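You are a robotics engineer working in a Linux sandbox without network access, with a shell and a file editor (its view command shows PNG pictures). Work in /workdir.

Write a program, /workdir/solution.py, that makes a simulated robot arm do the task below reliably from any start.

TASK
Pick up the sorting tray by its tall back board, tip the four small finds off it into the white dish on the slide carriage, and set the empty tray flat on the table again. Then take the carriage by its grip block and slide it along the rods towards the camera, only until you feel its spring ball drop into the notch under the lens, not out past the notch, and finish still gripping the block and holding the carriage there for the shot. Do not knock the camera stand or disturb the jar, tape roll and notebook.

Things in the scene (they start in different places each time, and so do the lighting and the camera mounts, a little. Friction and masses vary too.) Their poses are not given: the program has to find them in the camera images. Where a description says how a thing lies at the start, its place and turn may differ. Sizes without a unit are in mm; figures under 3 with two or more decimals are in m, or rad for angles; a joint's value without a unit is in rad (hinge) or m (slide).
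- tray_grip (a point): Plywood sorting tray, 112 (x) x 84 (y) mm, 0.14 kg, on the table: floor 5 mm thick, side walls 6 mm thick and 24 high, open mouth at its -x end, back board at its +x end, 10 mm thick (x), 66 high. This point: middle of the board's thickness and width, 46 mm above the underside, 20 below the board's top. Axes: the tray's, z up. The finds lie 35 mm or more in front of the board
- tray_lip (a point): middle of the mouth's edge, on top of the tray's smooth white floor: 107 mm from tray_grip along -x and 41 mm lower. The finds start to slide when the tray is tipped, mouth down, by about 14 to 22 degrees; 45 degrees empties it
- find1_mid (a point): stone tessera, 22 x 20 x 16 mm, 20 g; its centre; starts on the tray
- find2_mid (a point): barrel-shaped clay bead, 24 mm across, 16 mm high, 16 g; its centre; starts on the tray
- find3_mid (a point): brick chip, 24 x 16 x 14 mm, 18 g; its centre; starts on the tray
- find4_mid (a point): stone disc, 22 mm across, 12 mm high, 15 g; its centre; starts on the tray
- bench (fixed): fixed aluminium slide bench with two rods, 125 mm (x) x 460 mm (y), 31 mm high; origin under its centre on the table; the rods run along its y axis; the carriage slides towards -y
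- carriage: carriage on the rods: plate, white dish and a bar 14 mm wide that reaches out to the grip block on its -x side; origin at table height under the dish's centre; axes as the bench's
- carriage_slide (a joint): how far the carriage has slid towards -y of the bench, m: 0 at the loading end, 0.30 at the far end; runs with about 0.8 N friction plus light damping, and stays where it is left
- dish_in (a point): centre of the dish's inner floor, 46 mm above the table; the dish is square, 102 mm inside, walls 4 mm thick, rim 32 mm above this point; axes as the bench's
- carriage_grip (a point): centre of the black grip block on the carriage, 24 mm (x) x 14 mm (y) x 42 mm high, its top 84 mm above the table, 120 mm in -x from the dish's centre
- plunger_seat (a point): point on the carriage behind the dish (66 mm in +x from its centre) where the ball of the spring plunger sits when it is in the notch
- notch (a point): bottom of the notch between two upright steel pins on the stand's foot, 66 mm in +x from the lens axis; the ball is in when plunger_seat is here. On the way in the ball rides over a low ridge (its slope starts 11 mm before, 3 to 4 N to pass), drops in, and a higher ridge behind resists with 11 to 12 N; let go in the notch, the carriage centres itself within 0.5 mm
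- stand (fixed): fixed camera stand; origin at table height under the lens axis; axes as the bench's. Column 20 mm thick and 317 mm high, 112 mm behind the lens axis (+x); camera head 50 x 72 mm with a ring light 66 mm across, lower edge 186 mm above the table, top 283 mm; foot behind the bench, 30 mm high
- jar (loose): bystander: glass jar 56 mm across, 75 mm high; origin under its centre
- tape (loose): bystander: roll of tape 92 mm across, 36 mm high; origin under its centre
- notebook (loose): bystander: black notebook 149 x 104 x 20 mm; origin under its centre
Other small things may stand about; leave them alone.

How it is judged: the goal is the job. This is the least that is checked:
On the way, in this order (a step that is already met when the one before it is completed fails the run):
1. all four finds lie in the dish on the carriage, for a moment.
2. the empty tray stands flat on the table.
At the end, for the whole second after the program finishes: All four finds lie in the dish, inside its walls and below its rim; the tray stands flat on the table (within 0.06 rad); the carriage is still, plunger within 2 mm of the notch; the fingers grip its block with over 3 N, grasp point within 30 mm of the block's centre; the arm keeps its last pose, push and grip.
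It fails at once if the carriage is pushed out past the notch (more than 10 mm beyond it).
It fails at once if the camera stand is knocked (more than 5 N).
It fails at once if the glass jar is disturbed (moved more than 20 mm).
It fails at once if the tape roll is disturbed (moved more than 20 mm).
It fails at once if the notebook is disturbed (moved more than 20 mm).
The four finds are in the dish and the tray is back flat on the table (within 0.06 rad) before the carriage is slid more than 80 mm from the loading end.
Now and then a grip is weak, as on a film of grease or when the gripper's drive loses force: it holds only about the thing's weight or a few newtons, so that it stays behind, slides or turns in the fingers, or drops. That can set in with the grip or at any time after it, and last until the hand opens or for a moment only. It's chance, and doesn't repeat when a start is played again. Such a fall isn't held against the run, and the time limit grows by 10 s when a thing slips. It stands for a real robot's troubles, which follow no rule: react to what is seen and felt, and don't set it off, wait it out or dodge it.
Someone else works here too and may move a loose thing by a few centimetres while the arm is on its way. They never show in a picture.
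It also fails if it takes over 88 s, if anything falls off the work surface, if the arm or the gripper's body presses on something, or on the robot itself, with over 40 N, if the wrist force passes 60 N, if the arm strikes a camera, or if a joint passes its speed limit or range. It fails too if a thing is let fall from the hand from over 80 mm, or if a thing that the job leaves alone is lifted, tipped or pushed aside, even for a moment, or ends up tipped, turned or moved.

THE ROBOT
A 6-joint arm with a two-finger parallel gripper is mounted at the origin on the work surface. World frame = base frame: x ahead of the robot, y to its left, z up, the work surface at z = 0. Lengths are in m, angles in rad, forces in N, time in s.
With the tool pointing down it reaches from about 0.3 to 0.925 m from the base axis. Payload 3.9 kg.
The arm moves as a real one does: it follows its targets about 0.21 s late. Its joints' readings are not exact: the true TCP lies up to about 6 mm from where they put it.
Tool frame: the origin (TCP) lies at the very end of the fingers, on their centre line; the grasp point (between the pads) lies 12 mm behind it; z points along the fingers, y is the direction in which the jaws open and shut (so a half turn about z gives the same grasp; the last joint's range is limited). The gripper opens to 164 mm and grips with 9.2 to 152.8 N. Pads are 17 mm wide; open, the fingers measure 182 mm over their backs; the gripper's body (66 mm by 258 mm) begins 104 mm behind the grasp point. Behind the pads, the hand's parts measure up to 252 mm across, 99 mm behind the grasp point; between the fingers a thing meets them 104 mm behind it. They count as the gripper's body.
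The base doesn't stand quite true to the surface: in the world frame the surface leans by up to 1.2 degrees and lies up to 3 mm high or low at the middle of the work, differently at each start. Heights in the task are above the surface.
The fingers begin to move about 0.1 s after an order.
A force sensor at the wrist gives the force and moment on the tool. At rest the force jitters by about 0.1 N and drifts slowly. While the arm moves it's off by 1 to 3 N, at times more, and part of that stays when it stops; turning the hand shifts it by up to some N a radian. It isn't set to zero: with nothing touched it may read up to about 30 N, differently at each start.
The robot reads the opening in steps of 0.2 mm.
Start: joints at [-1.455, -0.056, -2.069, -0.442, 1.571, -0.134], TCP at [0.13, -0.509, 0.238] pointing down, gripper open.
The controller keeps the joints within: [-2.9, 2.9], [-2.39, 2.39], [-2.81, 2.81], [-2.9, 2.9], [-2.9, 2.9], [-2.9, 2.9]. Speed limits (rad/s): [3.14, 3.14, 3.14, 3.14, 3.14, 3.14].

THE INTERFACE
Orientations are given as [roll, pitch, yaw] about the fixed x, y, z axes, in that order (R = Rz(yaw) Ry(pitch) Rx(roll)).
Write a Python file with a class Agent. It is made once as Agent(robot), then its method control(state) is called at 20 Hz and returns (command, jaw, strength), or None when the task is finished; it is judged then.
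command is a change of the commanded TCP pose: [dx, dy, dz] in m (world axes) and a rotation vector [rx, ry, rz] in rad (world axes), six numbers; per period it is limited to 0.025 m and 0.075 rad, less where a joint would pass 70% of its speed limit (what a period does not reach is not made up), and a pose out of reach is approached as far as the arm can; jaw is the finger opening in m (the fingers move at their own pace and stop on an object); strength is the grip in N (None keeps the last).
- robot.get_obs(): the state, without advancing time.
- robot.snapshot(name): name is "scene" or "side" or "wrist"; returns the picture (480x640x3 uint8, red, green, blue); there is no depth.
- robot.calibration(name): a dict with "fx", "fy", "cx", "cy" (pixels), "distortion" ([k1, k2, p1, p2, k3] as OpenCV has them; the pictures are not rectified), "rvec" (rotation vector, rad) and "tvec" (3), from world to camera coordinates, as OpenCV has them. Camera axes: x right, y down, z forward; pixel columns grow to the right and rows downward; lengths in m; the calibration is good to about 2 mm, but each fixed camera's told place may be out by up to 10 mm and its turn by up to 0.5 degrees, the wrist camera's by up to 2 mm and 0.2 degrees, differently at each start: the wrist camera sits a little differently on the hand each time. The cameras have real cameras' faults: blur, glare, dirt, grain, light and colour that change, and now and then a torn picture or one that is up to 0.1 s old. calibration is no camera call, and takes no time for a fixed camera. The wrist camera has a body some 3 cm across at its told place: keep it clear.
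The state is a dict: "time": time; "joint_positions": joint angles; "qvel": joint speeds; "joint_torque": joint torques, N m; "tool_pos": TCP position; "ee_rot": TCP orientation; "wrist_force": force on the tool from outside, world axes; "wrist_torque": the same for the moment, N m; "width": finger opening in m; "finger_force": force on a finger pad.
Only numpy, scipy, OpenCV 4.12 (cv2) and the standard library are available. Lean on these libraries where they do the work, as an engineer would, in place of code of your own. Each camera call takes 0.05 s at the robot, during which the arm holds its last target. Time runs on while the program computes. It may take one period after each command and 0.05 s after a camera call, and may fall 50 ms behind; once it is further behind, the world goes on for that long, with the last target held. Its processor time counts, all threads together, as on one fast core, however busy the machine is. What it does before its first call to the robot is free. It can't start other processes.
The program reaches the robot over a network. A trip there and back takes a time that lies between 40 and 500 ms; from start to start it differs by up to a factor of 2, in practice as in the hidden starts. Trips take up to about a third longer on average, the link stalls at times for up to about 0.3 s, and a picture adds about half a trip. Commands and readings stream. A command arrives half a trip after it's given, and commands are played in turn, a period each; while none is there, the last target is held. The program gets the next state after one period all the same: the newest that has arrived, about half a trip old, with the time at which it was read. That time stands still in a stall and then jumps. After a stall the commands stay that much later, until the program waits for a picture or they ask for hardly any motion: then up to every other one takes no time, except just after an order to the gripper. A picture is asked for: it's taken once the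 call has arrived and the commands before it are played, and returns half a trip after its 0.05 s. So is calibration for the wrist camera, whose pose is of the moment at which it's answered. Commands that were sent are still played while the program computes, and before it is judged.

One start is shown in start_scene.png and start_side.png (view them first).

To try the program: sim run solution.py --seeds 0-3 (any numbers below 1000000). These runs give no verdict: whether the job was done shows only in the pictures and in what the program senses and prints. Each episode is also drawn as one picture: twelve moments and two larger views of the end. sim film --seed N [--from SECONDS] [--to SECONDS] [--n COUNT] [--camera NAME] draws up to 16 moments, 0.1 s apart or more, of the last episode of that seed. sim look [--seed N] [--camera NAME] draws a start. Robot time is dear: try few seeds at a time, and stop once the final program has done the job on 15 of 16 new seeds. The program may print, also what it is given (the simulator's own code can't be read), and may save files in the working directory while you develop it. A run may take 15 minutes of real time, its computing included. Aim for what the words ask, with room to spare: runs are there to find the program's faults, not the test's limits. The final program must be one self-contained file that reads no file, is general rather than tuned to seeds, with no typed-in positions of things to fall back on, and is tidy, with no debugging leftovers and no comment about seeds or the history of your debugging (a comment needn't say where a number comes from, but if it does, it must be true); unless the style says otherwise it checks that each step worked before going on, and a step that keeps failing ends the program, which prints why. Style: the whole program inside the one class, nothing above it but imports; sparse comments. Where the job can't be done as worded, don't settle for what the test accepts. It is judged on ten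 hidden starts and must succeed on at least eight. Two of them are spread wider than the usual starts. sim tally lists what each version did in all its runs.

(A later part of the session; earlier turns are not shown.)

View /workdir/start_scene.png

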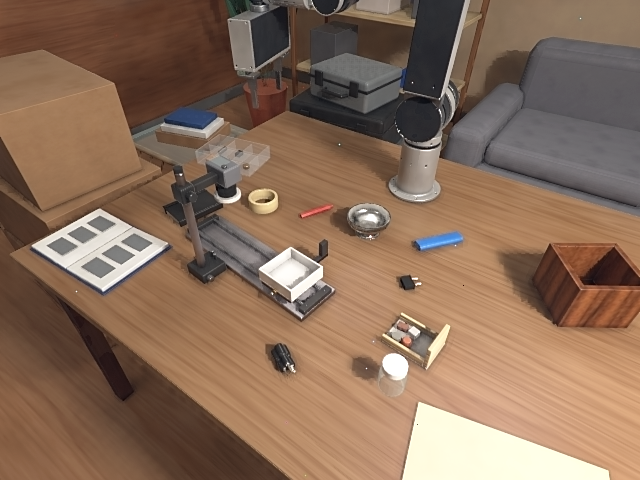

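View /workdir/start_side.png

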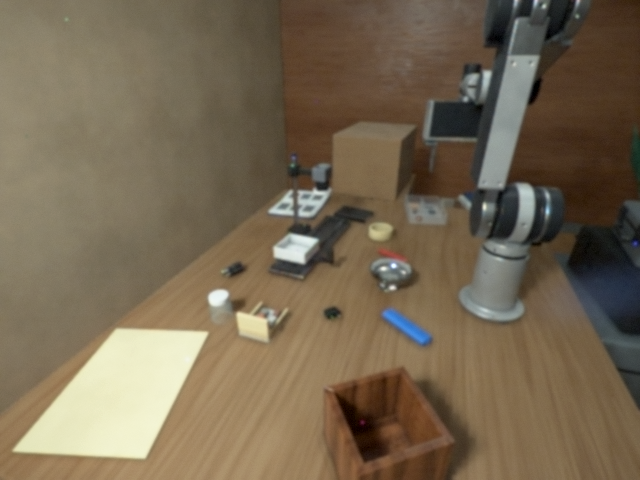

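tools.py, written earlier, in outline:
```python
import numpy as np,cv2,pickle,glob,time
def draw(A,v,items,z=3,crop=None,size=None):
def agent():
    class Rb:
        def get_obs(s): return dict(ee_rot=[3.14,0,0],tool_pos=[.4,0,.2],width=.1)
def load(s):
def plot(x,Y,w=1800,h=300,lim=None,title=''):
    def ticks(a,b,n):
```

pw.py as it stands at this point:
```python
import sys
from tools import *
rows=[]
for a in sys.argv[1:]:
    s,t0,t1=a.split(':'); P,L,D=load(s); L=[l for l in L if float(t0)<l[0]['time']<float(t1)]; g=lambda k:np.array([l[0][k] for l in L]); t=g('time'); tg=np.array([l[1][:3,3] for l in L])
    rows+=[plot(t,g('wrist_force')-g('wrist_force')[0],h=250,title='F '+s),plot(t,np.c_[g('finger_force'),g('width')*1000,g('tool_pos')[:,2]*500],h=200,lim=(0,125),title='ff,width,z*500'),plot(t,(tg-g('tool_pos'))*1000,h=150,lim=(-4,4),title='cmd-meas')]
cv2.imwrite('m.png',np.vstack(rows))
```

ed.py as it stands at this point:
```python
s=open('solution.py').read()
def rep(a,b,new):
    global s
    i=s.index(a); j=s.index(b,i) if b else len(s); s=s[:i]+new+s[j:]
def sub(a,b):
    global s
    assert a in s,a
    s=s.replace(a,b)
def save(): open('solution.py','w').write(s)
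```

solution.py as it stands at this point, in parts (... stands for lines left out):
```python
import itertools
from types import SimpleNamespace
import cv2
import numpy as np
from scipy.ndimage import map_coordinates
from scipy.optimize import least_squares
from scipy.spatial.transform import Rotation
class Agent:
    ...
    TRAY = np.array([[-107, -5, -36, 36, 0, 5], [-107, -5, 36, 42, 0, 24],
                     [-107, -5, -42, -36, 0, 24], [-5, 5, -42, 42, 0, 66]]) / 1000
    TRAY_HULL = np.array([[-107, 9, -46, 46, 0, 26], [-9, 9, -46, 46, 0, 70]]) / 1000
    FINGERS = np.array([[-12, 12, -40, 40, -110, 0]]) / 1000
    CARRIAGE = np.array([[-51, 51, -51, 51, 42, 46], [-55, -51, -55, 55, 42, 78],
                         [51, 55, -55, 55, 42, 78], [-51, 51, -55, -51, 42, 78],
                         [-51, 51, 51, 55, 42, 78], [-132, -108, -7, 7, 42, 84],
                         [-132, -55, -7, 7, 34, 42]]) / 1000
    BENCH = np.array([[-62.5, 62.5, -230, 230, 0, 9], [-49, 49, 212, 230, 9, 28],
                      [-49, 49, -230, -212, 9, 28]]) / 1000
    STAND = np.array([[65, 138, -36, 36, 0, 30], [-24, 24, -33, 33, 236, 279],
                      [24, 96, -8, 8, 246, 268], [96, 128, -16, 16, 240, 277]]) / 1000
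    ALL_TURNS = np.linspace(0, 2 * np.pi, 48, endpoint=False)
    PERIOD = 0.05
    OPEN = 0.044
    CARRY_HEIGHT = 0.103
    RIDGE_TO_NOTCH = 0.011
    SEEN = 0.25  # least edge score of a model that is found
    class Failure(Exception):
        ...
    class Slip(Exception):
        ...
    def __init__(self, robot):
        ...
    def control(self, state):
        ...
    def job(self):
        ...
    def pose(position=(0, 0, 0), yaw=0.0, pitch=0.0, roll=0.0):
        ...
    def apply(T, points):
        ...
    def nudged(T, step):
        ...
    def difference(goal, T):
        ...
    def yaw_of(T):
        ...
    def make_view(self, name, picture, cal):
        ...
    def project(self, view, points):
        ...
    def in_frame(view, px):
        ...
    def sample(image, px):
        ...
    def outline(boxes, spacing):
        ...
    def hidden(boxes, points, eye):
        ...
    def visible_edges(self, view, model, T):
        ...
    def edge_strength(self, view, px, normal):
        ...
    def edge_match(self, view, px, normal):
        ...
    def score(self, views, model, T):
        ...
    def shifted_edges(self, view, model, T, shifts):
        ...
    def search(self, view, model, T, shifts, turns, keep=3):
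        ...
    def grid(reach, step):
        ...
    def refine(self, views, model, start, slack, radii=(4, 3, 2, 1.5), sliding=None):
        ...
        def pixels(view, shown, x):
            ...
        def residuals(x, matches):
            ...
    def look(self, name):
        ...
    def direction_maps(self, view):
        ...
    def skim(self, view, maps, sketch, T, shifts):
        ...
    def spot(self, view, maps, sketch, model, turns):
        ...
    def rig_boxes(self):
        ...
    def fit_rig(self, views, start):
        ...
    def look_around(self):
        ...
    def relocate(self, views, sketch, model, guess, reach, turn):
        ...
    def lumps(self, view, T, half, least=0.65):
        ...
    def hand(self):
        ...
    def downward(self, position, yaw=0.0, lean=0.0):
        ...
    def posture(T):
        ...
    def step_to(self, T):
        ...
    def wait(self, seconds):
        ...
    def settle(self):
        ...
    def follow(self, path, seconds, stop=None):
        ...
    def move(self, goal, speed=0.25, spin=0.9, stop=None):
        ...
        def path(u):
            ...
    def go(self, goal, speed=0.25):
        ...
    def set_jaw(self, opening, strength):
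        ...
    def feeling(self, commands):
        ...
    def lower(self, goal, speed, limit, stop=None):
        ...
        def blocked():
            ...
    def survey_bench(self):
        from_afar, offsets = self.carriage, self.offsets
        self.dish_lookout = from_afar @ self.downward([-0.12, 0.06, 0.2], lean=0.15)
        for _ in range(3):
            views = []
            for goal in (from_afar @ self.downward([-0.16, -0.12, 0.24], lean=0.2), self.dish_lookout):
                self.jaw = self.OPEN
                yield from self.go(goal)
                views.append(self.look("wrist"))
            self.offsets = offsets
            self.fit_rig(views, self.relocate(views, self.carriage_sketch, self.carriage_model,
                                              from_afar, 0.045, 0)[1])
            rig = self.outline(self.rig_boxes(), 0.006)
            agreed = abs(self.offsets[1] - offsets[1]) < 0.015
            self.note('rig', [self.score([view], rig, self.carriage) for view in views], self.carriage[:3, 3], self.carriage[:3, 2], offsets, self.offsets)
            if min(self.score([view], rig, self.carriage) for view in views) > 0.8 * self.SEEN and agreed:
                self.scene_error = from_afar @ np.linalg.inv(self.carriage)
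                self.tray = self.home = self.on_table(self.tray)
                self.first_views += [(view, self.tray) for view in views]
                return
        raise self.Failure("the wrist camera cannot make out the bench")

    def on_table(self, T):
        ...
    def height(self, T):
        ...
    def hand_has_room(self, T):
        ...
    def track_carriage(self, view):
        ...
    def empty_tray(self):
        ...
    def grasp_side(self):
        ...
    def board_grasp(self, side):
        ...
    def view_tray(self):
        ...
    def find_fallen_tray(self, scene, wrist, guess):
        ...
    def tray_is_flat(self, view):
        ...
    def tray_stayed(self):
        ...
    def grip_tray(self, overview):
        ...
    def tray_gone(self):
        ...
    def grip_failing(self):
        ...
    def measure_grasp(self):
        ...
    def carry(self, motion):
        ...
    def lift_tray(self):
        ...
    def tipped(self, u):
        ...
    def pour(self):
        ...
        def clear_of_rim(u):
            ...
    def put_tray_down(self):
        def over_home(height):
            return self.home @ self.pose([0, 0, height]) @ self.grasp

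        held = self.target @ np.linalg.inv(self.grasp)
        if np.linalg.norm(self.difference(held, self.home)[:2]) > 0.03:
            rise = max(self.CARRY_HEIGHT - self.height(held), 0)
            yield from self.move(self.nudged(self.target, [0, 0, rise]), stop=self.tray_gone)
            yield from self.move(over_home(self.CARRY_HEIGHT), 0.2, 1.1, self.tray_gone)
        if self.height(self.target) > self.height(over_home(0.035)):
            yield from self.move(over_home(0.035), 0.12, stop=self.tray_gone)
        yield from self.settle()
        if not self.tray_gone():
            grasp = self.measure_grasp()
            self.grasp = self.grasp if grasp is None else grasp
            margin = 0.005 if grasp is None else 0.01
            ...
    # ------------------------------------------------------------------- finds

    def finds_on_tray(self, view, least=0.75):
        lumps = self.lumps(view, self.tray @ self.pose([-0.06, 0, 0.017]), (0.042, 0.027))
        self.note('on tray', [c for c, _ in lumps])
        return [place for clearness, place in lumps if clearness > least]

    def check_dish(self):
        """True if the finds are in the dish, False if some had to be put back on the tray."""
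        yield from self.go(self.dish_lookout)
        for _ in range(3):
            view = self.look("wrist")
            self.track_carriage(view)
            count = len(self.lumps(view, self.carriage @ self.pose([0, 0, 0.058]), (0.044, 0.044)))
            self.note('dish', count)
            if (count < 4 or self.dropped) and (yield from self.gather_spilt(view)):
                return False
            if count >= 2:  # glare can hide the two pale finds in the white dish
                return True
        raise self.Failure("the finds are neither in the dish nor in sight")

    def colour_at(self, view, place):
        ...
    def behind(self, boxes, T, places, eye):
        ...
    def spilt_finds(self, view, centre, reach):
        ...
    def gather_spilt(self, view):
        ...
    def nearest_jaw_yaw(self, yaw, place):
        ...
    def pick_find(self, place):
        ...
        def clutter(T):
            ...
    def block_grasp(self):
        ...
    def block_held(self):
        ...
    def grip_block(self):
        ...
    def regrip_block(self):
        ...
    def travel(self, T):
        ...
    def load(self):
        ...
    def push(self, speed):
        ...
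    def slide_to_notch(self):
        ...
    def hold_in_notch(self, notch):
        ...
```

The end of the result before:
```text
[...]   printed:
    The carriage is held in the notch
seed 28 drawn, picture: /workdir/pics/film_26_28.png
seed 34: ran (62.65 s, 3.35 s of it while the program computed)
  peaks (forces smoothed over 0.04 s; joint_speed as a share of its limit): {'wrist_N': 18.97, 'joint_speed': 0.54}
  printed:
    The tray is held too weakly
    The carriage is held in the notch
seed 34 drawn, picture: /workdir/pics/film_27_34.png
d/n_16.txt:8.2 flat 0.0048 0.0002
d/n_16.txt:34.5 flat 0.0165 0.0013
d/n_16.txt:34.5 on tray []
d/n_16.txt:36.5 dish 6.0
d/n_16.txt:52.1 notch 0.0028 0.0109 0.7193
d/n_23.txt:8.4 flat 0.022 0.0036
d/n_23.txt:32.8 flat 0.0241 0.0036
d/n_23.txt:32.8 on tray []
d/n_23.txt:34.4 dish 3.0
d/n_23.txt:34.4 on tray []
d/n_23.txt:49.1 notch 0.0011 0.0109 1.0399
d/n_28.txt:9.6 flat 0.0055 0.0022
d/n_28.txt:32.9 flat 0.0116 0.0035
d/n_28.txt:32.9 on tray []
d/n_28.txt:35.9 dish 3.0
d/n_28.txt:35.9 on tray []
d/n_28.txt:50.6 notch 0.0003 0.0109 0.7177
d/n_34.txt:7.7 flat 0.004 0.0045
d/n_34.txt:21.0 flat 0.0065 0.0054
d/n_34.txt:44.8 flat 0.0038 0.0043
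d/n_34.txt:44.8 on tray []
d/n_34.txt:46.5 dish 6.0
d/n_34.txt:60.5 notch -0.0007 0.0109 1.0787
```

```bash
cd /workdir; cat > dd.py <<'E'
from tools import *
import sys
A=agent(); I=[]
for s in sys.argv[1:]:
    P=load(s)[0]
    for p in P[-2:]:
        v=A.make_view(*p[:3]); T=p[4]['carriage']@A.pose([0,0,.058]); r=65
        y,x=np.meshgrid(np.arange(r,-r,-.5),np.arange(r,-r,-.5)); im=A.sample(v.rgb,A.project(v,A.apply(T,np.dstack([x,y,x*0])/1000))).astype(np.uint8)[...,::-1].copy()
        for c,q in A.lumps(v,T,(.044,.044),.55):
            q=A.apply(np.linalg.inv(T),q)*1000; cv2.putText(im,'%d'%(c*100),(int((r-q[1])*2)-8,int((r-q[0])*2)+4),0,.45,(255,0,0),1)
        cv2.putText(im,s,(3,15),0,.6,(0,160,0),2); I.append(im)
cv2.imwrite('n.png',sheet(I,6))
E
python3 dd.py 0 16 23 28 34 15 5 20 27; python3 pw.py 34:11:21 28:24:52
```

View /workdir/n.png

View /workdir/m.png

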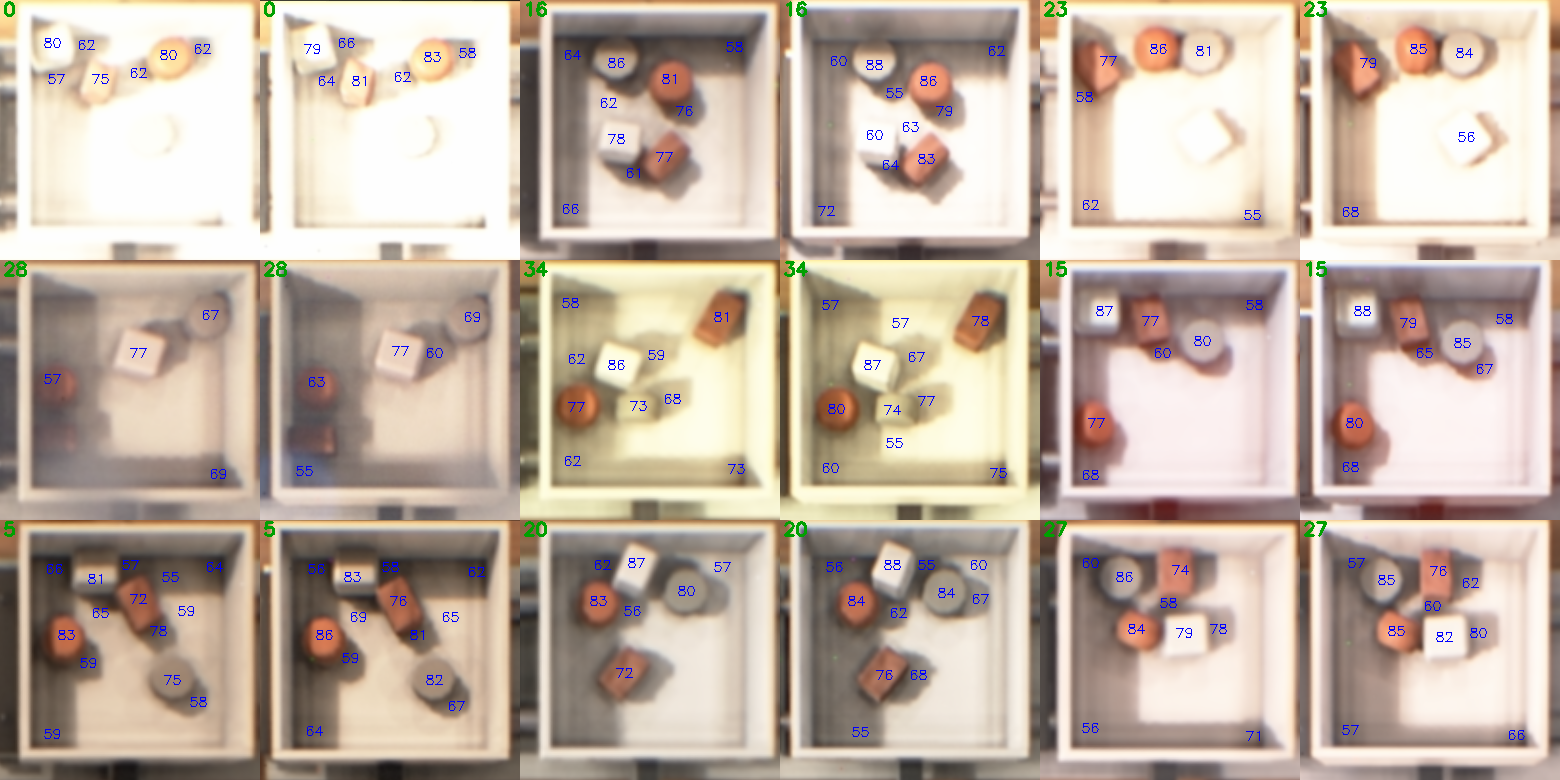

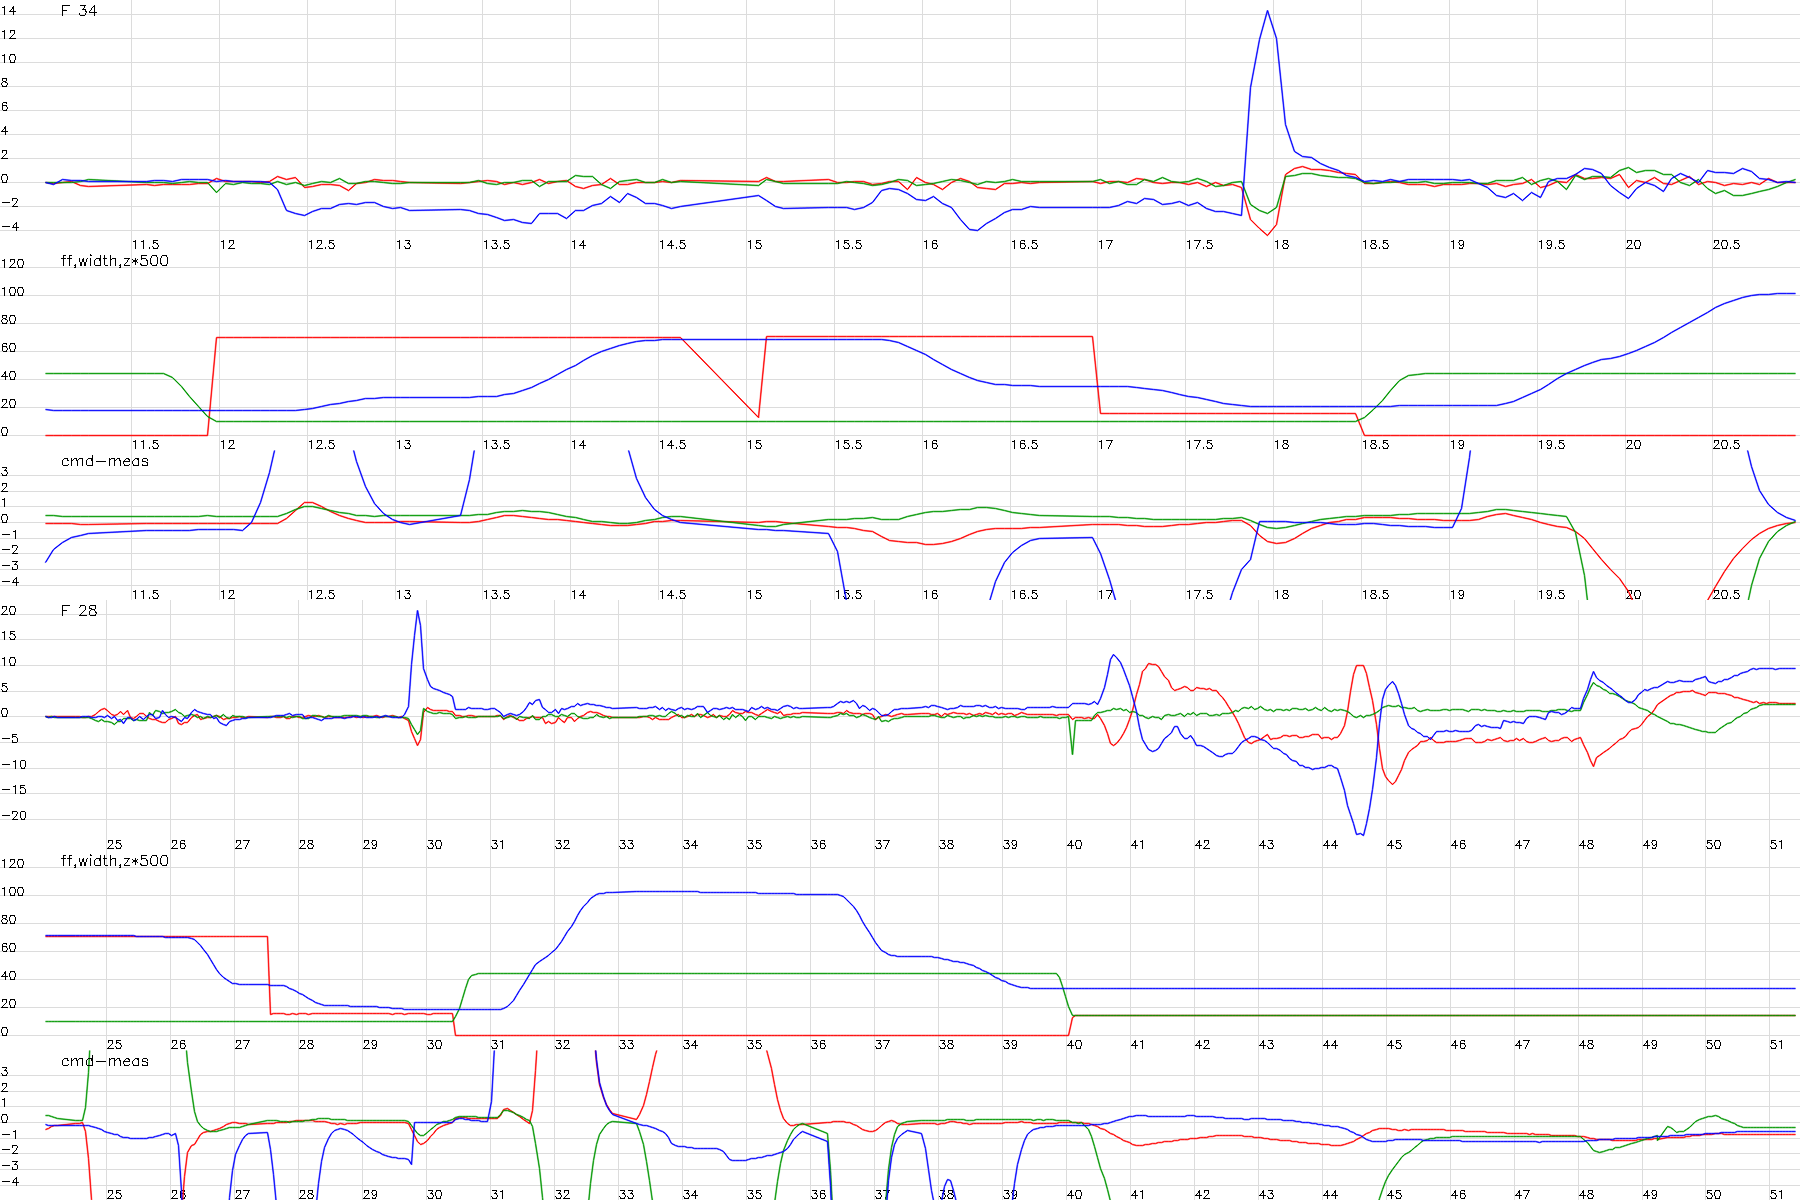

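```bash
cd /workdir; python3 - <<'E'
from ed import *
sub('''            if count >= 2:  # glare can hide the two pale finds in the white dish
''','''            change = np.abs(self.dish_picture(view) - self.empty_dish).max(axis=2)
            if np.count_nonzero(change > 0.1) > 400:  # glare can hide the pale finds from the count
''')
sub("    def check_dish(",'''    def dish_picture(self, view):
        """The inside of the dish from above, a pixel per millimetre, scaled by its bright parts."""
        x, y = np.mgrid[-48:49, -48:49] / 1000
        points = self.apply(self.carriage, np.dstack([x, y, np.full_like(x, 0.055)]))
        picture = self.sample(view.rgb, self.project(view, points))
        return picture / np.percentile(picture, 85, axis=(0, 1))

    def check_dish(''')
sub("                self.first_views += [(view","                self.empty_dish = self.dish_picture(views[-1])\n                self.first_views += [(view")
sub('"""True if the finds are in the dish, False if some had to be put back on the tray."""','"""True if the dish has filled and no find lies about, False if some were put back on the tray."""')
sub("margin = 0.005 if grasp is None else 0.01","margin = 0.007 if grasp is None else 0.011")
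save()
E
cp solution.py noted.py; grep -v -E '^\s*(self\.note\(|self\.dbg =)' noted.py > solution.py
python3 -c "
from tools import *
A=agent()
for s in (0,16,23,28,34,15,5,20,27,12,33,9):
    P=load(s)[0]; A.carriage=P[-2][4]['carriage']; a,b=[A.dish_picture(A.make_view(*P[i][:3])) for i in (2,-2)]; print(s,(np.abs(a-b).max(2)>.1).sum(),end='; ')"; cat solution.py; awk 'length>112' solution.py
```

```text
0 2268; 16 5801; 23 2330; 28 2396; 34 3570; 15 3529; 5 3808; 20 3767; 27 2910; 12 3685; 33 3003; 9 3217; import itertools
from types import SimpleNamespace

import cv2
import numpy as np
from scipy.ndimage import map_coordinates
from scipy.optimize import least_squares
from scipy.spatial.transform import Rotation


class Agent:
    # Shapes are boxes [x0, x1, y0, y1, z0, z1] in metres, z from the table.
    TRAY = np.array([[-107, -5, -36, 36, 0, 5], [-107, -5, 36, 42, 0, 24],
                     [-107, -5, -42, -36, 0, 24], [-5, 5, -42, 42, 0, 66]]) / 1000
    TRAY_HULL = np.array([[-107, 9, -46, 46, 0, 26], [-9, 9, -46, 46, 0, 70]]) / 1000
    FINGERS = np.array([[-12, 12, -40, 40, -110, 0]]) / 1000
    CARRIAGE = np.array([[-51, 51, -51, 51, 42, 46], [-55, -51, -55, 55, 42, 78],
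                         [51, 55, -55, 55, 42, 78], [-51, 51, -55, -51, 42, 78],
                         [-51, 51, 51, 55, 42, 78], [-132, -108, -7, 7, 42, 84],
                         [-132, -55, -7, 7, 34, 42]]) / 1000
    BENCH = np.array([[-62.5, 62.5, -230, 230, 0, 9], [-49, 49, 212, 230, 9, 28],
                      [-49, 49, -230, -212, 9, 28]]) / 1000
    STAND = np.array([[65, 138, -36, 36, 0, 30], [-24, 24, -33, 33, 236, 279],
                      [24, 96, -8, 8, 246, 268], [96, 128, -16, 16, 240, 277]]) / 1000
    ALL_TURNS = np.linspace(0, 2 * np.pi, 48, endpoint=False)
    PERIOD = 0.05
    OPEN = 0.044
    CARRY_HEIGHT = 0.103
    RIDGE_TO_NOTCH = 0.011
    SEEN = 0.25  # least edge score of a model that is found

    class Failure(Exception):
        pass

    class Slip(Exception):
        pass

    def __init__(self, robot):
        cv2.setNumThreads(1)
        self.tray_model = self.outline(self.TRAY, 0.004)
        self.tray_sketch = self.outline(self.TRAY, 0.016)
        self.carriage_model = self.outline(self.CARRIAGE, 0.004)
        self.carriage_sketch = self.outline(self.CARRIAGE, 0.018)
        self.scene_error = np.eye(4)
        self.first_views = []
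        self.poured = self.dropped = False
        self.stale = 0
        self.robot = robot
        self.state = robot.get_obs()
        self.target = self.hand()
        self.jaw, self.strength = self.state["width"], 40.0
        self.steps = self.job()

    def control(self, state):
        self.stale = self.stale + 1 if state["time"] == self.state["time"] else 0
        self.state = state
        try:
            command = next(self.steps, None)
        except self.Failure as reason:
            print(f"Giving up: {reason}")
            return None
        return None if command is None else (command, self.jaw, self.strength)

    def job(self):
        self.look_around()
        yield from self.survey_bench()
        yield from self.empty_tray()
        yield from self.grip_block()
        yield from self.slide_to_notch()

    # ---------------------------------------------------------------- geometry

    @staticmethod
    def pose(position=(0, 0, 0), yaw=0.0, pitch=0.0, roll=0.0):
        T = np.eye(4)
        T[:3, :3] = Rotation.from_euler("xyz", [roll, pitch, yaw]).as_matrix()
        T[:3, 3] = position
        return T

    @staticmethod
    def apply(T, points):
        return np.asarray(points) @ T[:3, :3].T + T[:3, 3]

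    @staticmethod
    def nudged(T, step):
        out = T.copy()
        out[:3, 3] += step[:3]
        if len(step) > 3:
            out[:3, :3] = cv2.Rodrigues(np.asarray(step[3:], float))[0] @ T[:3, :3]
        return out

    @staticmethod
    def difference(goal, T):
        turn = Rotation.from_matrix(goal[:3, :3] @ T[:3, :3].T).as_rotvec()
        return np.r_[goal[:3, 3] - T[:3, 3], turn]

    @staticmethod
    def yaw_of(T):
        return np.arctan2(T[1, 0], T[0, 0])

    # ------------------------------------------------------------------ vision

    def make_view(self, name, picture, cal):
        K = np.array([[cal["fx"], 0, cal["cx"]], [0, cal["fy"], cal["cy"]], [0, 0, 1]])
        median = cv2.medianBlur(picture, 3)
        speckle = cv2.absdiff(picture, median).max(axis=2, keepdims=True) > 70
        rgb = cv2.undistort(np.where(speckle, median, picture), K, np.array(cal["distortion"]))
        rgb = cv2.GaussianBlur(rgb.astype(np.float32), (0, 0), 0.7)
        gx, gy = (cv2.Sobel(rgb, cv2.CV_32F, i, 1 - i, scale=1 / 8) for i in (1, 0))
        tensor = np.dstack([cv2.transform(a * b, np.ones((1, 3))) for a, b in ((gx, gx), (gx, gy), (gy, gy))])
        rows = 288 if name == "wrist" else 474  # the gripper's body fills the rest
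        contrast = 3 + 2 * np.sqrt(np.median(tensor[:rows:4, ::4, 0] + tensor[:rows:4, ::4, 2]))
        T = self.nudged(np.eye(4), np.r_[cal["tvec"], cal["rvec"]])
        if name == "scene":
            T = T @ self.scene_error
        return SimpleNamespace(name=name, rgb=rgb, tensor=tensor, contrast=contrast, rows=rows,
                               K=K, T=T, eye=np.linalg.inv(T)[:3, 3])

    def project(self, view, points):
        p = self.apply(view.T, points) @ view.K.T
        return p[..., :2] / np.maximum(p[..., 2:], 1e-3)

    @staticmethod
    def in_frame(view, px):
        return (px[..., 0] > 6) & (px[..., 0] < 634) & (px[..., 1] > 6) & (px[..., 1] < view.rows)

    @staticmethod
    def sample(image, px):
        px = np.ascontiguousarray(px, np.float32)
        return cv2.remap(image, px, None, cv2.INTER_LINEAR)

    @staticmethod
    def outline(boxes, spacing):
        """Points and directions along the creases of a union of boxes."""
        points, axes, owners = [], [], []
        for owner, box in enumerate(boxes.reshape(-1, 3, 2)):
            for axis, i, j in itertools.product(range(3), (0, 1), (0, 1)):
                count = max(1, round(np.ptp(box[axis]) / spacing))
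                p = np.empty((count, 3))
                p[:, axis] = box[axis, 0] + np.ptp(box[axis]) * (np.arange(count) + 0.5) / count
                p[:, axis - 1], p[:, axis - 2] = box[axis - 1, i], box[axis - 2, j]
                points.append(p)
                axes += [axis] * count
                owners += [owner] * count
        points, axes = np.vstack(points), np.array(axes)
        unit = np.eye(3)
        filled = 0
        for a, b in itertools.product((-2e-4, 2e-4), repeat=2):
            p = (points + a * unit[axes - 1] + b * unit[axes - 2])[:, None]
            filled += ((p > boxes[:, ::2]) & (p < boxes[:, 1::2])).all(axis=2).any(axis=1)
        crease = filled % 2 == 1
        return SimpleNamespace(boxes=boxes, points=points[crease], tangents=unit[axes][crease],
                               owners=np.array(owners)[crease])

    @staticmethod
    def hidden(boxes, points, eye):
        ray = (eye - points)[:, None] + 1e-9
        a, b = (boxes[:, ::2] - points[:, None]) / ray, (boxes[:, 1::2] - points[:, None]) / ray
        enter = np.maximum(np.minimum(a, b).max(axis=2), 0)
        return (np.maximum(a, b).min(axis=2) - enter > 2e-4).any(axis=1)

    def visible_edges(self, view, model, T):
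        shown = ~self.hidden(model.boxes, model.points, self.apply(np.linalg.inv(T), view.eye))
        points, tangents = model.points[shown], model.tangents[shown]
        px = self.project(view, self.apply(T, points))
        along = self.project(view, self.apply(T, points + 1e-3 * tangents)) - px
        normal = along[:, ::-1] * [1, -1] / (np.linalg.norm(along, axis=1, keepdims=True) + 1e-9)
        return shown, px, normal

    def edge_strength(self, view, px, normal):
        """Colour gradient across and along an edge; px is (points, samples, 2)."""
        xx, xy, yy = np.moveaxis(self.sample(view.tensor, px), 2, 0)
        nx, ny = normal.astype(np.float32).T[..., None]
        across = np.maximum(nx * nx * xx + 2 * nx * ny * xy + ny * ny * yy, 0)
        return np.sqrt(across), np.sqrt(np.maximum(xx + yy - across, 0))

    def edge_match(self, view, px, normal):
        across, along = self.edge_strength(view, px, normal)
        return np.maximum(across - 1.5 * along, 0) / (across + view.contrast) * self.in_frame(view, px)

    def score(self, views, model, T):
        matches = []
        for view in views:
            _, px, normal = self.visible_edges(view, model, T)
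            count = max(self.in_frame(view, px).sum(), 0.7 * len(px))
            matches.append(self.edge_match(view, px[:, None], normal).sum() / count)
        return np.mean(matches)

    def shifted_edges(self, view, model, T, shifts):
        shown, _, normal = self.visible_edges(view, model, T)
        a = (self.apply(view.T @ T, model.points[shown]) @ view.K.T).astype(np.float32)
        b = (shifts @ view.T[:3, :3].T @ view.K.T).astype(np.float32)
        u, v, w = (np.add.outer(a[:, i], b[:, i]) for i in range(3))
        return cv2.merge([u / w, v / w]), normal

    def search(self, view, model, T, shifts, turns, keep=3):
        """Best of the poses made by turning the model about its middle and shifting it."""
        middle = self.pose(np.r_[model.points.mean(axis=0)[:2], 0])
        results = []
        for turn in turns:
            turned = T @ middle @ self.pose(yaw=turn) @ np.linalg.inv(middle)
            match = self.edge_match(view, *self.shifted_edges(view, model, turned, shifts)).mean(axis=0)
            results.append((match.max(), self.nudged(turned, shifts[match.argmax()])))
        return sorted(results, key=lambda r: -r[0])[:keep]

    @staticmethod
    def grid(reach, step):
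        ticks = np.arange(-reach, reach + 1e-6, step)
        return np.array([(x, y, 0) for x in ticks for y in ticks if np.hypot(x, y) <= reach * 1.05])

    def refine(self, views, model, start, slack, radii=(4, 3, 2, 1.5), sliding=None):
        """Pull the model's edges onto the pictures'; slack is the expected error of each unknown.

        With sliding (boxes x parts), those parts may also move along y; their moves are returned too.
        """
        slack = np.array(slack)
        parts = np.zeros((len(model.boxes), 0)) if sliding is None else sliding
        step = np.zeros(len(slack))

        def pixels(view, shown, x):
            points = model.points[shown] + np.outer(parts[model.owners[shown]] @ x[6:], [0, 1, 0])
            return self.project(view, self.apply(self.nudged(start, x[:6]), points))

        def residuals(x, matches):
            e = np.concatenate([((pixels(view, shown, x) - goal) * normal).sum(axis=1)
                                for view, shown, goal, normal in matches])
            return np.r_[e / (1 + (e / 0.7) ** 2) ** 0.35, 1.5 * x / slack]

        for radius in radii:
            offsets = np.arange(-radius, radius + 0.01, 0.25)
            matches = []
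            for view in views:
                shown, _, normal = self.visible_edges(view, model, self.nudged(start, step[:6]))
                px = pixels(view, shown, step)
                line = px[:, None] + offsets[:, None] * normal[:, None]
                across, along = self.edge_strength(view, line, normal)
                strength = cv2.GaussianBlur(np.maximum(across - along, 0), (7, 1), 1.5)
                best = (strength * np.exp(-0.5 * (offsets / (radius + 1)) ** 2)).argmax(axis=1)
                rows = np.arange(len(px))
                weight = strength[rows, best] / (strength[rows, best] + view.contrast)
                weight *= self.in_frame(view, px) & (best > 0) & (best < len(offsets) - 1)
                matches.append((view, shown, line[rows, best], normal * weight[:, None]))
            step = least_squares(residuals, step, x_scale=slack, method="lm", ftol=1e-3,
                                 args=(matches,)).x
        T = self.nudged(start, step[:6])
        return T if sliding is None else (T, step[6:])

    def look(self, name):
        picture = self.robot.snapshot(name)
        return self.make_view(name, picture, self.robot.calibration(name))

    def direction_maps(self, view):
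        """Edge match for twelve edge directions, widened by a pixel and stacked as one tall image."""
        xx, xy, yy = cv2.split(view.tensor)
        maps = []
        for angle in np.arange(12) * np.pi / 12:
            c, s = float(np.cos(angle)), float(np.sin(angle))
            square = np.maximum(c * c * xx + 2 * c * s * xy + s * s * yy, 0)
            across, along = np.sqrt(square), np.sqrt(np.maximum(xx + yy - square, 0))
            match = np.maximum(across - 1.5 * along, 0) / (across + 2 * view.contrast)
            maps.append(cv2.dilate(match.astype(np.float32), np.ones((3, 3))))
        return np.vstack(maps)

    def skim(self, view, maps, sketch, T, shifts):
        px, normal = self.shifted_edges(view, sketch, T, shifts)
        direction = np.round(np.arctan2(normal[:, 1], normal[:, 0]) * 12 / np.pi) % 12
        px[..., 1] = px[..., 1].clip(0, 479) + 480 * direction[:, None].astype(np.float32)
        match = self.sample(maps, px).mean(axis=0)
        return match.max(), self.nudged(T, shifts[match.argmax()])

    def spot(self, view, maps, sketch, model, turns):
        """Look for a thing everywhere within the arm's reach; returns its score and pose."""
        ticks = np.arange(-0.108, 0.109, 0.006)
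        tile = np.array([(x, y, 0) for x in ticks for y in ticks])
        leads = []
        for centre in itertools.product(np.arange(0.33, 0.8, 0.22), np.arange(-0.55, 0.6, 0.22), [0]):
            radius = np.linalg.norm(tile + centre, axis=1)
            shifts = tile[(radius > 0.3) & (radius < 0.9) & self.in_frame(view, self.project(view, tile + centre))]
            if len(shifts):
                leads += [self.skim(view, maps, sketch, self.pose(centre, turn), shifts) for turn in turns]
        fits = []
        for _, T in sorted(leads, key=lambda lead: -lead[0])[:16]:
            _, T = self.search(view, sketch, T, self.grid(0.008, 0.002), [-0.07, 0, 0.07])[0]
            fits.append(self.refine([view], model, T, [0.02, 0.02, 0.001, 0.005, 0.005, 0.2], (2, 1.5)))
        return max(((self.score([view], model, T), T) for T in fits), key=lambda fit: fit[0])

    def rig_boxes(self):
        along = np.array([0, 0, 1, 1, 0, 0])
        return np.vstack([self.CARRIAGE, self.BENCH + self.offsets[0] * along,
                          self.STAND + self.offsets[1] * along])

    def fit_rig(self, views, start):
        """Fit carriage, bench and stand together; offsets are the latter two's y from the carriage."""
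        sliding = np.repeat([[0, 0], [1, 0], [0, 1]],
                            [len(self.CARRIAGE), len(self.BENCH), len(self.STAND)], axis=0)
        self.carriage, moves = self.refine(
            views, self.outline(self.rig_boxes(), 0.006), start,
            [0.02, 0.02, 0.008, 0.008, 0.008, 0.1, 0.01, 0.01], (5, 4, 3, 2, 1.5), sliding)
        self.offsets = self.offsets + moves

    def look_around(self):
        for _ in range(4):
            view = self.look("scene")
            maps = self.direction_maps(view)
            tray_score, self.tray = self.spot(view, maps, self.tray_sketch, self.tray_model,
                                              self.ALL_TURNS)
< truncated lines 307-619 >
..."finger_force"] < 0.3 * self.strength

    def measure_grasp(self):
        """The hand's pose in the tray's frame if the wrist camera shows that it has changed, else None."""
        for _ in range(2):
            view = self.look("wrist")
            held = self.hand() @ np.linalg.inv(self.grasp)
            guesses = [held @ self.pose([0, 0, 0.044 - drop], 0, pitch, roll) @ self.pose([0, 0, -0.044])
                       for drop, pitch, roll in itertools.product(
                           np.arange(0, 0.03, 0.005), (0, -0.08), np.arange(-0.3, 0.31, 0.06))]
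            guess = max(guesses, key=lambda T: self.score([view], self.tray_sketch, T))
            fits = [self.refine([view], self.tray_model, T, [0.003, 0.003, 0.006, 0.02, 0.02, 0.02])
                    for T in (held, guess)]
            scores = [self.score([view], self.tray_model, T) for T in fits]
            T = fits[int(scores[1] > scores[0] + 0.06)]
            change = self.difference(T, held)
            if np.linalg.norm(change[:3]) < 0.007 and np.linalg.norm(change[3:]) < 0.08:
                return None
        return np.linalg.inv(T) @ self.hand()

    def carry(self, motion):
        """Make a motion that stops if the grip fails, then check how the tray sits in the fingers."""
        finished = yield from motion
        yield from self.settle()
        if self.tray_gone():
            raise self.Slip("left the fingers")
        if not finished or self.grip_failing():
            raise self.Slip("is held too weakly")
        grasp = self.measure_grasp()
        if grasp is not None:
            self.grasp = grasp
            raise self.Slip("shifted in the fingers")

    def lift_tray(self):
        yield from self.carry(self.move(self.nudged(self.target, [0, 0, 0.02]), 0.04, stop=self.grip_failing))
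        height = max(self.CARRY_HEIGHT, self.height(self.tray) + 0.04)
        level = self.on_table(self.tray) @ self.pose([0, 0, height])
        yield from self.carry(self.move(level @ self.grasp, 0.1, stop=self.grip_failing))

    def tipped(self, u):
        """Hand pose with the lip over the dish, from level (0) to fully tipped (1)."""
        height = np.interp(u, [0, 0.3], [self.CARRY_HEIGHT, 0.084])
        lip = self.carriage @ self.pose([-0.016 - 0.014 * u, 0, height], np.pi, -0.85 * u)
        return lip @ self.pose([0.107, 0, 0]) @ self.grasp

    def pour(self):
        self.track_carriage(self.look("scene"))
        yield from self.carry(self.move(self.tipped(0), 0.16, 1.0, self.grip_failing))
        rest, relief = self.state["wrist_force"][2], 0.0

        def clear_of_rim(u):
            nonlocal relief
            if self.state["wrist_force"][2] - rest > 6:
                relief = min(relief + 0.0015, 0.02)
            return self.nudged(self.tipped(u), [0, 0, relief])

        self.poured = yield from self.follow(clear_of_rim, 3.0, self.tray_gone)
        yield from self.wait(0.3)
        yield from self.carry(self.follow(lambda u: clear_of_rim(1 - u), 1.3, self.tray_gone))

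    def put_tray_down(self):
        def over_home(height):
            return self.home @ self.pose([0, 0, height]) @ self.grasp

        held = self.target @ np.linalg.inv(self.grasp)
        if np.linalg.norm(self.difference(held, self.home)[:2]) > 0.03:
            rise = max(self.CARRY_HEIGHT - self.height(held), 0)
            yield from self.move(self.nudged(self.target, [0, 0, rise]), stop=self.tray_gone)
            yield from self.move(over_home(self.CARRY_HEIGHT), 0.2, 1.1, self.tray_gone)
        if self.height(self.target) > self.height(over_home(0.035)):
            yield from self.move(over_home(0.035), 0.12, stop=self.tray_gone)
        yield from self.settle()
        if not self.tray_gone():
            grasp = self.measure_grasp()
            self.grasp = self.grasp if grasp is None else grasp
            margin = 0.007 if grasp is None else 0.011
            self.strength = 15  # the board slides in the pads rather than being pressed hard on the table
            if (yield from self.lower(over_home(margin), 0.04, 6, self.tray_gone)):
                yield from self.lower(over_home(-margin), 0.006, 3.5, self.tray_gone)
        self.dropped |= self.tray_gone()
        self.tray = self.on_table(self.hand() @ np.linalg.inv(self.grasp)) if self.tray_gone() else self.home
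        yield from self.set_jaw(self.OPEN, 15)
        yield from self.move(self.nudged(self.target, [0, 0, max(0.11 - self.height(self.target), 0.04)]))

    # ------------------------------------------------------------------- finds

    def finds_on_tray(self, view, least=0.75):
        lumps = self.lumps(view, self.tray @ self.pose([-0.06, 0, 0.017]), (0.042, 0.027))
        return [place for clearness, place in lumps if clearness > least]

    def dish_picture(self, view):
        """The inside of the dish from above, a pixel per millimetre, scaled by its bright parts."""
        x, y = np.mgrid[-48:49, -48:49] / 1000
        points = self.apply(self.carriage, np.dstack([x, y, np.full_like(x, 0.055)]))
        picture = self.sample(view.rgb, self.project(view, points))
        return picture / np.percentile(picture, 85, axis=(0, 1))

    def check_dish(self):
        """True if the dish has filled and no find lies about, False if some were put back on the tray."""
        yield from self.go(self.dish_lookout)
        for _ in range(3):
            view = self.look("wrist")
            self.track_carriage(view)
            count = len(self.lumps(view, self.carriage @ self.pose([0, 0, 0.058]), (0.044, 0.044)))
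            if (count < 4 or self.dropped) and (yield from self.gather_spilt(view)):
                return False
            change = np.abs(self.dish_picture(view) - self.empty_dish).max(axis=2)
            if np.count_nonzero(change > 0.1) > 400:  # glare can hide the pale finds from the count
                return True
        raise self.Failure("the finds are neither in the dish nor in sight")

    def colour_at(self, view, place):
        patch = self.sample(view.rgb, self.project(view, place + self.grid(0.004, 0.002))[None])
        return patch.mean(axis=(0, 1)) / np.median(view.rgb[:view.rows:8, ::8], axis=(0, 1))

    def behind(self, boxes, T, places, eye):
        inverse = np.linalg.inv(T)
        return self.hidden(boxes, self.apply(inverse, places), self.apply(inverse, eye)).any()

    def spilt_finds(self, view, centre, reach):
        """Reddish or pale lumps outside the tray and the dish that were not there at first."""
        spilt = []
        plane = self.on_table(self.pose(centre)) @ self.pose([0, 0, 0.014])
        covers = ((self.TRAY_HULL, self.tray), (self.CARRIAGE, self.carriage), (self.FINGERS, self.hand()))
        for _, place in self.lumps(view, plane, (reach, reach)):
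            red, green, blue = self.colour_at(view, place)
            coloured = red > 0.5 and (red > 1.15 * green or blue > max(1.2 * red, 1.1))
            if not coloured or any(self.behind(*cover, [place], view.eye) for cover in covers):
                continue
            if not any(self.lumps(first, self.pose(place), (0.012, 0.012), 0.58)
                       for first, tray in self.first_views
                       if not self.behind(self.TRAY_HULL, tray, [place], first.eye)):
                spilt.append(place)
        return spilt

    def gather_spilt(self, view):
        """Put spilt finds back on the tray; True if any were."""
        taken = self.finds_on_tray(view, 0.69)
        gathered = False
        for place in self.spilt_finds(view, view.eye, 0.2)[:4]:
            if (yield from self.pick_find(place)):
                spots = self.apply(self.tray, list(itertools.product((-0.045, -0.08), (-0.017, 0.017), [0])))
                spot = max(spots, key=lambda p: min([np.linalg.norm((p - q)[:2]) for q in taken], default=0))
                taken.append(spot)
                yaw = self.nearest_jaw_yaw(self.yaw_of(self.tray) + np.pi / 2, spot)
                yield from self.move(self.downward(spot + [0, 0, 0.1], yaw), spin=1.35)
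                yield from self.lower(self.downward(spot + [0, 0, 0.016], yaw), 0.1, 6)
                yield from self.set_jaw(self.state["width"] + 0.008, 20)
                yield from self.move(self.downward(spot + [0, 0, 0.1], yaw))
                gathered, self.poured = True, False
        self.jaw = self.OPEN
        return gathered

    def nearest_jaw_yaw(self, yaw, place):
        now = self.posture(self.target).twist
        twists = {a: self.posture(self.downward(place, a)).twist for a in (yaw, yaw + np.pi)}
        return min((a for a in twists if abs(twists[a]) < 2.6), key=lambda a: abs(twists[a] - now))

    def pick_find(self, place):
        self.jaw = 0.038
        yaw = self.yaw_of(self.target)
        lookout = self.downward(place + [0, 0, 0.1], yaw) @ self.pose([-0.05, 0, 0])
        if not self.hand_has_room(lookout):
            return False
        yield from self.go(lookout)
        view = self.look("wrist")
        places = self.spilt_finds(view, place, 0.01)
        if not places:
            return False
        ground = self.on_table(self.pose(places[0]))[:3, 3]
        pads = np.array(list(itertools.product(np.linspace(-0.01, 0.01, 9),
                                               np.r_[-0.031:-0.016:7j, 0.016:0.031:7j], [0])))

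        def clutter(T):
            points = self.apply(T, pads)
            blocked = any(self.behind(boxes, frame, points, ground + [0, 0, 9])
                          for boxes, frame in ((self.TRAY, self.tray), (self.CARRIAGE, self.carriage)))
            tensor = self.sample(view.tensor, self.project(view, points)[None])
            return 100 * blocked + np.sqrt(tensor[..., 0] + tensor[..., 2]).mean()

        grasps = [self.downward(ground + [0, 0, 0.002], self.nearest_jaw_yaw(a, ground))
                  for a in np.arange(12) * np.pi / 12]
        grasps = [T for T in grasps if self.hand_has_room(T) and clutter(T) < 100]
        if not grasps:
            return False
        grasp = min(grasps, key=lambda T: clutter(T) + 0.5 * abs(self.difference(T, self.target)[5]))
        yield from self.move(self.nudged(grasp, [0, 0, 0.095]), spin=1.35)
        yield from self.move(self.nudged(grasp, [0, 0, 0.03]))
        if not (yield from self.lower(grasp, 0.025, 5)):
            yield from self.move(self.nudged(self.target, [0, 0, 0.002]))
        yield from self.set_jaw(0, 20)
        caught = 0.009 < self.state["width"] < 0.031
        if not caught:
            yield from self.set_jaw(0.038, 20)
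        yield from self.move(self.nudged(grasp, [0, 0, 0.1]))
        return caught

    # ---------------------------------------------------------------- carriage

    def block_grasp(self):
        """Lean the hand away from the stand, for the wrist camera's sake, as far as the elbow allows."""
        for lean in np.linspace(0.2, 0.04, 9):
            grasp = self.downward([-0.121, -0.001, 0.071], lean=lean) @ self.pose([0, 0, 0.012])
            if min(self.posture(self.carriage @ self.pose([0, y, 0]) @ grasp).span
                   for y in np.linspace(0, self.offsets[1], 6)) > 0.17:
                break
        return self.carriage @ grasp

    def block_held(self):
        return abs(self.state["width"] - 0.014) < 0.0015 and self.state["finger_force"] > 7

    def grip_block(self):
        for _ in range(4):
            yield from self.go(self.nudged(self.block_grasp(), [0, 0, 0.045]))
            self.track_carriage(self.look("wrist"))
            yield from self.move(self.nudged(self.block_grasp(), [0, 0, 0.038]))
            if (yield from self.lower(self.block_grasp(), 0.035, 7)):
                self.free_force = yield from self.wait(0.15)
                yield from self.set_jaw(0, 14)
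                if self.block_held():
                    return
                yield from self.set_jaw(self.OPEN, 40)
        raise self.Failure("could not grip the carriage's block")

    def regrip_block(self):
        print("The grip on the block is weak; taking it again")
        for _ in range(3):
            yield from self.set_jaw(0.03, 14)
            yield from self.set_jaw(0, 14)
            if self.block_held():
                return
        raise self.Failure("lost the grip on the carriage's block")

    def travel(self, T):
        return (self.slide_start - T[:3, 3]) @ self.carriage[:3, 1]

    def load(self):
        return (self.state["wrist_force"] - self.free_force) @ self.carriage[:3, :3]

    def push(self, speed):
        """One period along the rods, giving way to sideways force."""
        if not self.block_held():
            yield from self.regrip_block()
        step = (5e-6 if speed > 0.01 else 2e-6) * self.load()
        step[1] = -speed * self.PERIOD
        yield from self.feeling([self.step_to(self.nudged(self.target, self.carriage[:3, :3] @ step))])

    def slide_to_notch(self):
        self.slide_start = self.target[:3, 3]
        expected = -self.offsets[1] - 0.003
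        speed = 0
        while (left := expected - 0.025 - self.travel(self.target)) > 0:
            speed = min(speed + 0.003, 0.05, 0.006 + 1.5 * left)
            if self.load()[1] > 9:
                raise self.Failure("the carriage is blocked before the notch")
            yield from self.push(speed)

        resistances, ridge, dropped = [], None, False
        while True:
            at, resistance = self.travel(self.hand()), self.load()[1]
            if ridge is None:
                resistances.append(resistance)
                running = np.median(resistances[-25:])
                if resistance > running + 2:
                    ridge = at
                elif at > expected + 0.008:
                    raise self.Failure("felt no ridge where the notch should be")
            elif not dropped:
                dropped = at > ridge + 0.004 and resistance < running - 0.8
            elif resistance > running:
                break
            if ridge is not None and at > ridge + self.RIDGE_TO_NOTCH + 0.0025:
                raise self.Failure("the ball did not drop into the notch")
            close = ridge is not None and self.travel(self.target) > ridge + 0.009
            yield from self.push(0.002 if close else 0.006)
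        yield from self.hold_in_notch(at)

    def hold_in_notch(self, notch):
        for _ in range(6):
            yield from self.wait(0.8)
            error = self.travel(self.hand()) - notch
            if not self.block_held():
                yield from self.regrip_block()
            elif abs(error) < 0.0007 and self.load()[1] < 8:
                print("The carriage is held in the notch")
                return
            else:
                yield self.step_to(self.nudged(self.target, self.carriage[:3, 1] * np.copysign(0.0005, error)))
        raise self.Failure("the carriage does not settle in the notch")
            shifts = tile[(radius > 0.3) & (radius < 0.9) & self.in_frame(view, self.project(view, tile + centre))]
```

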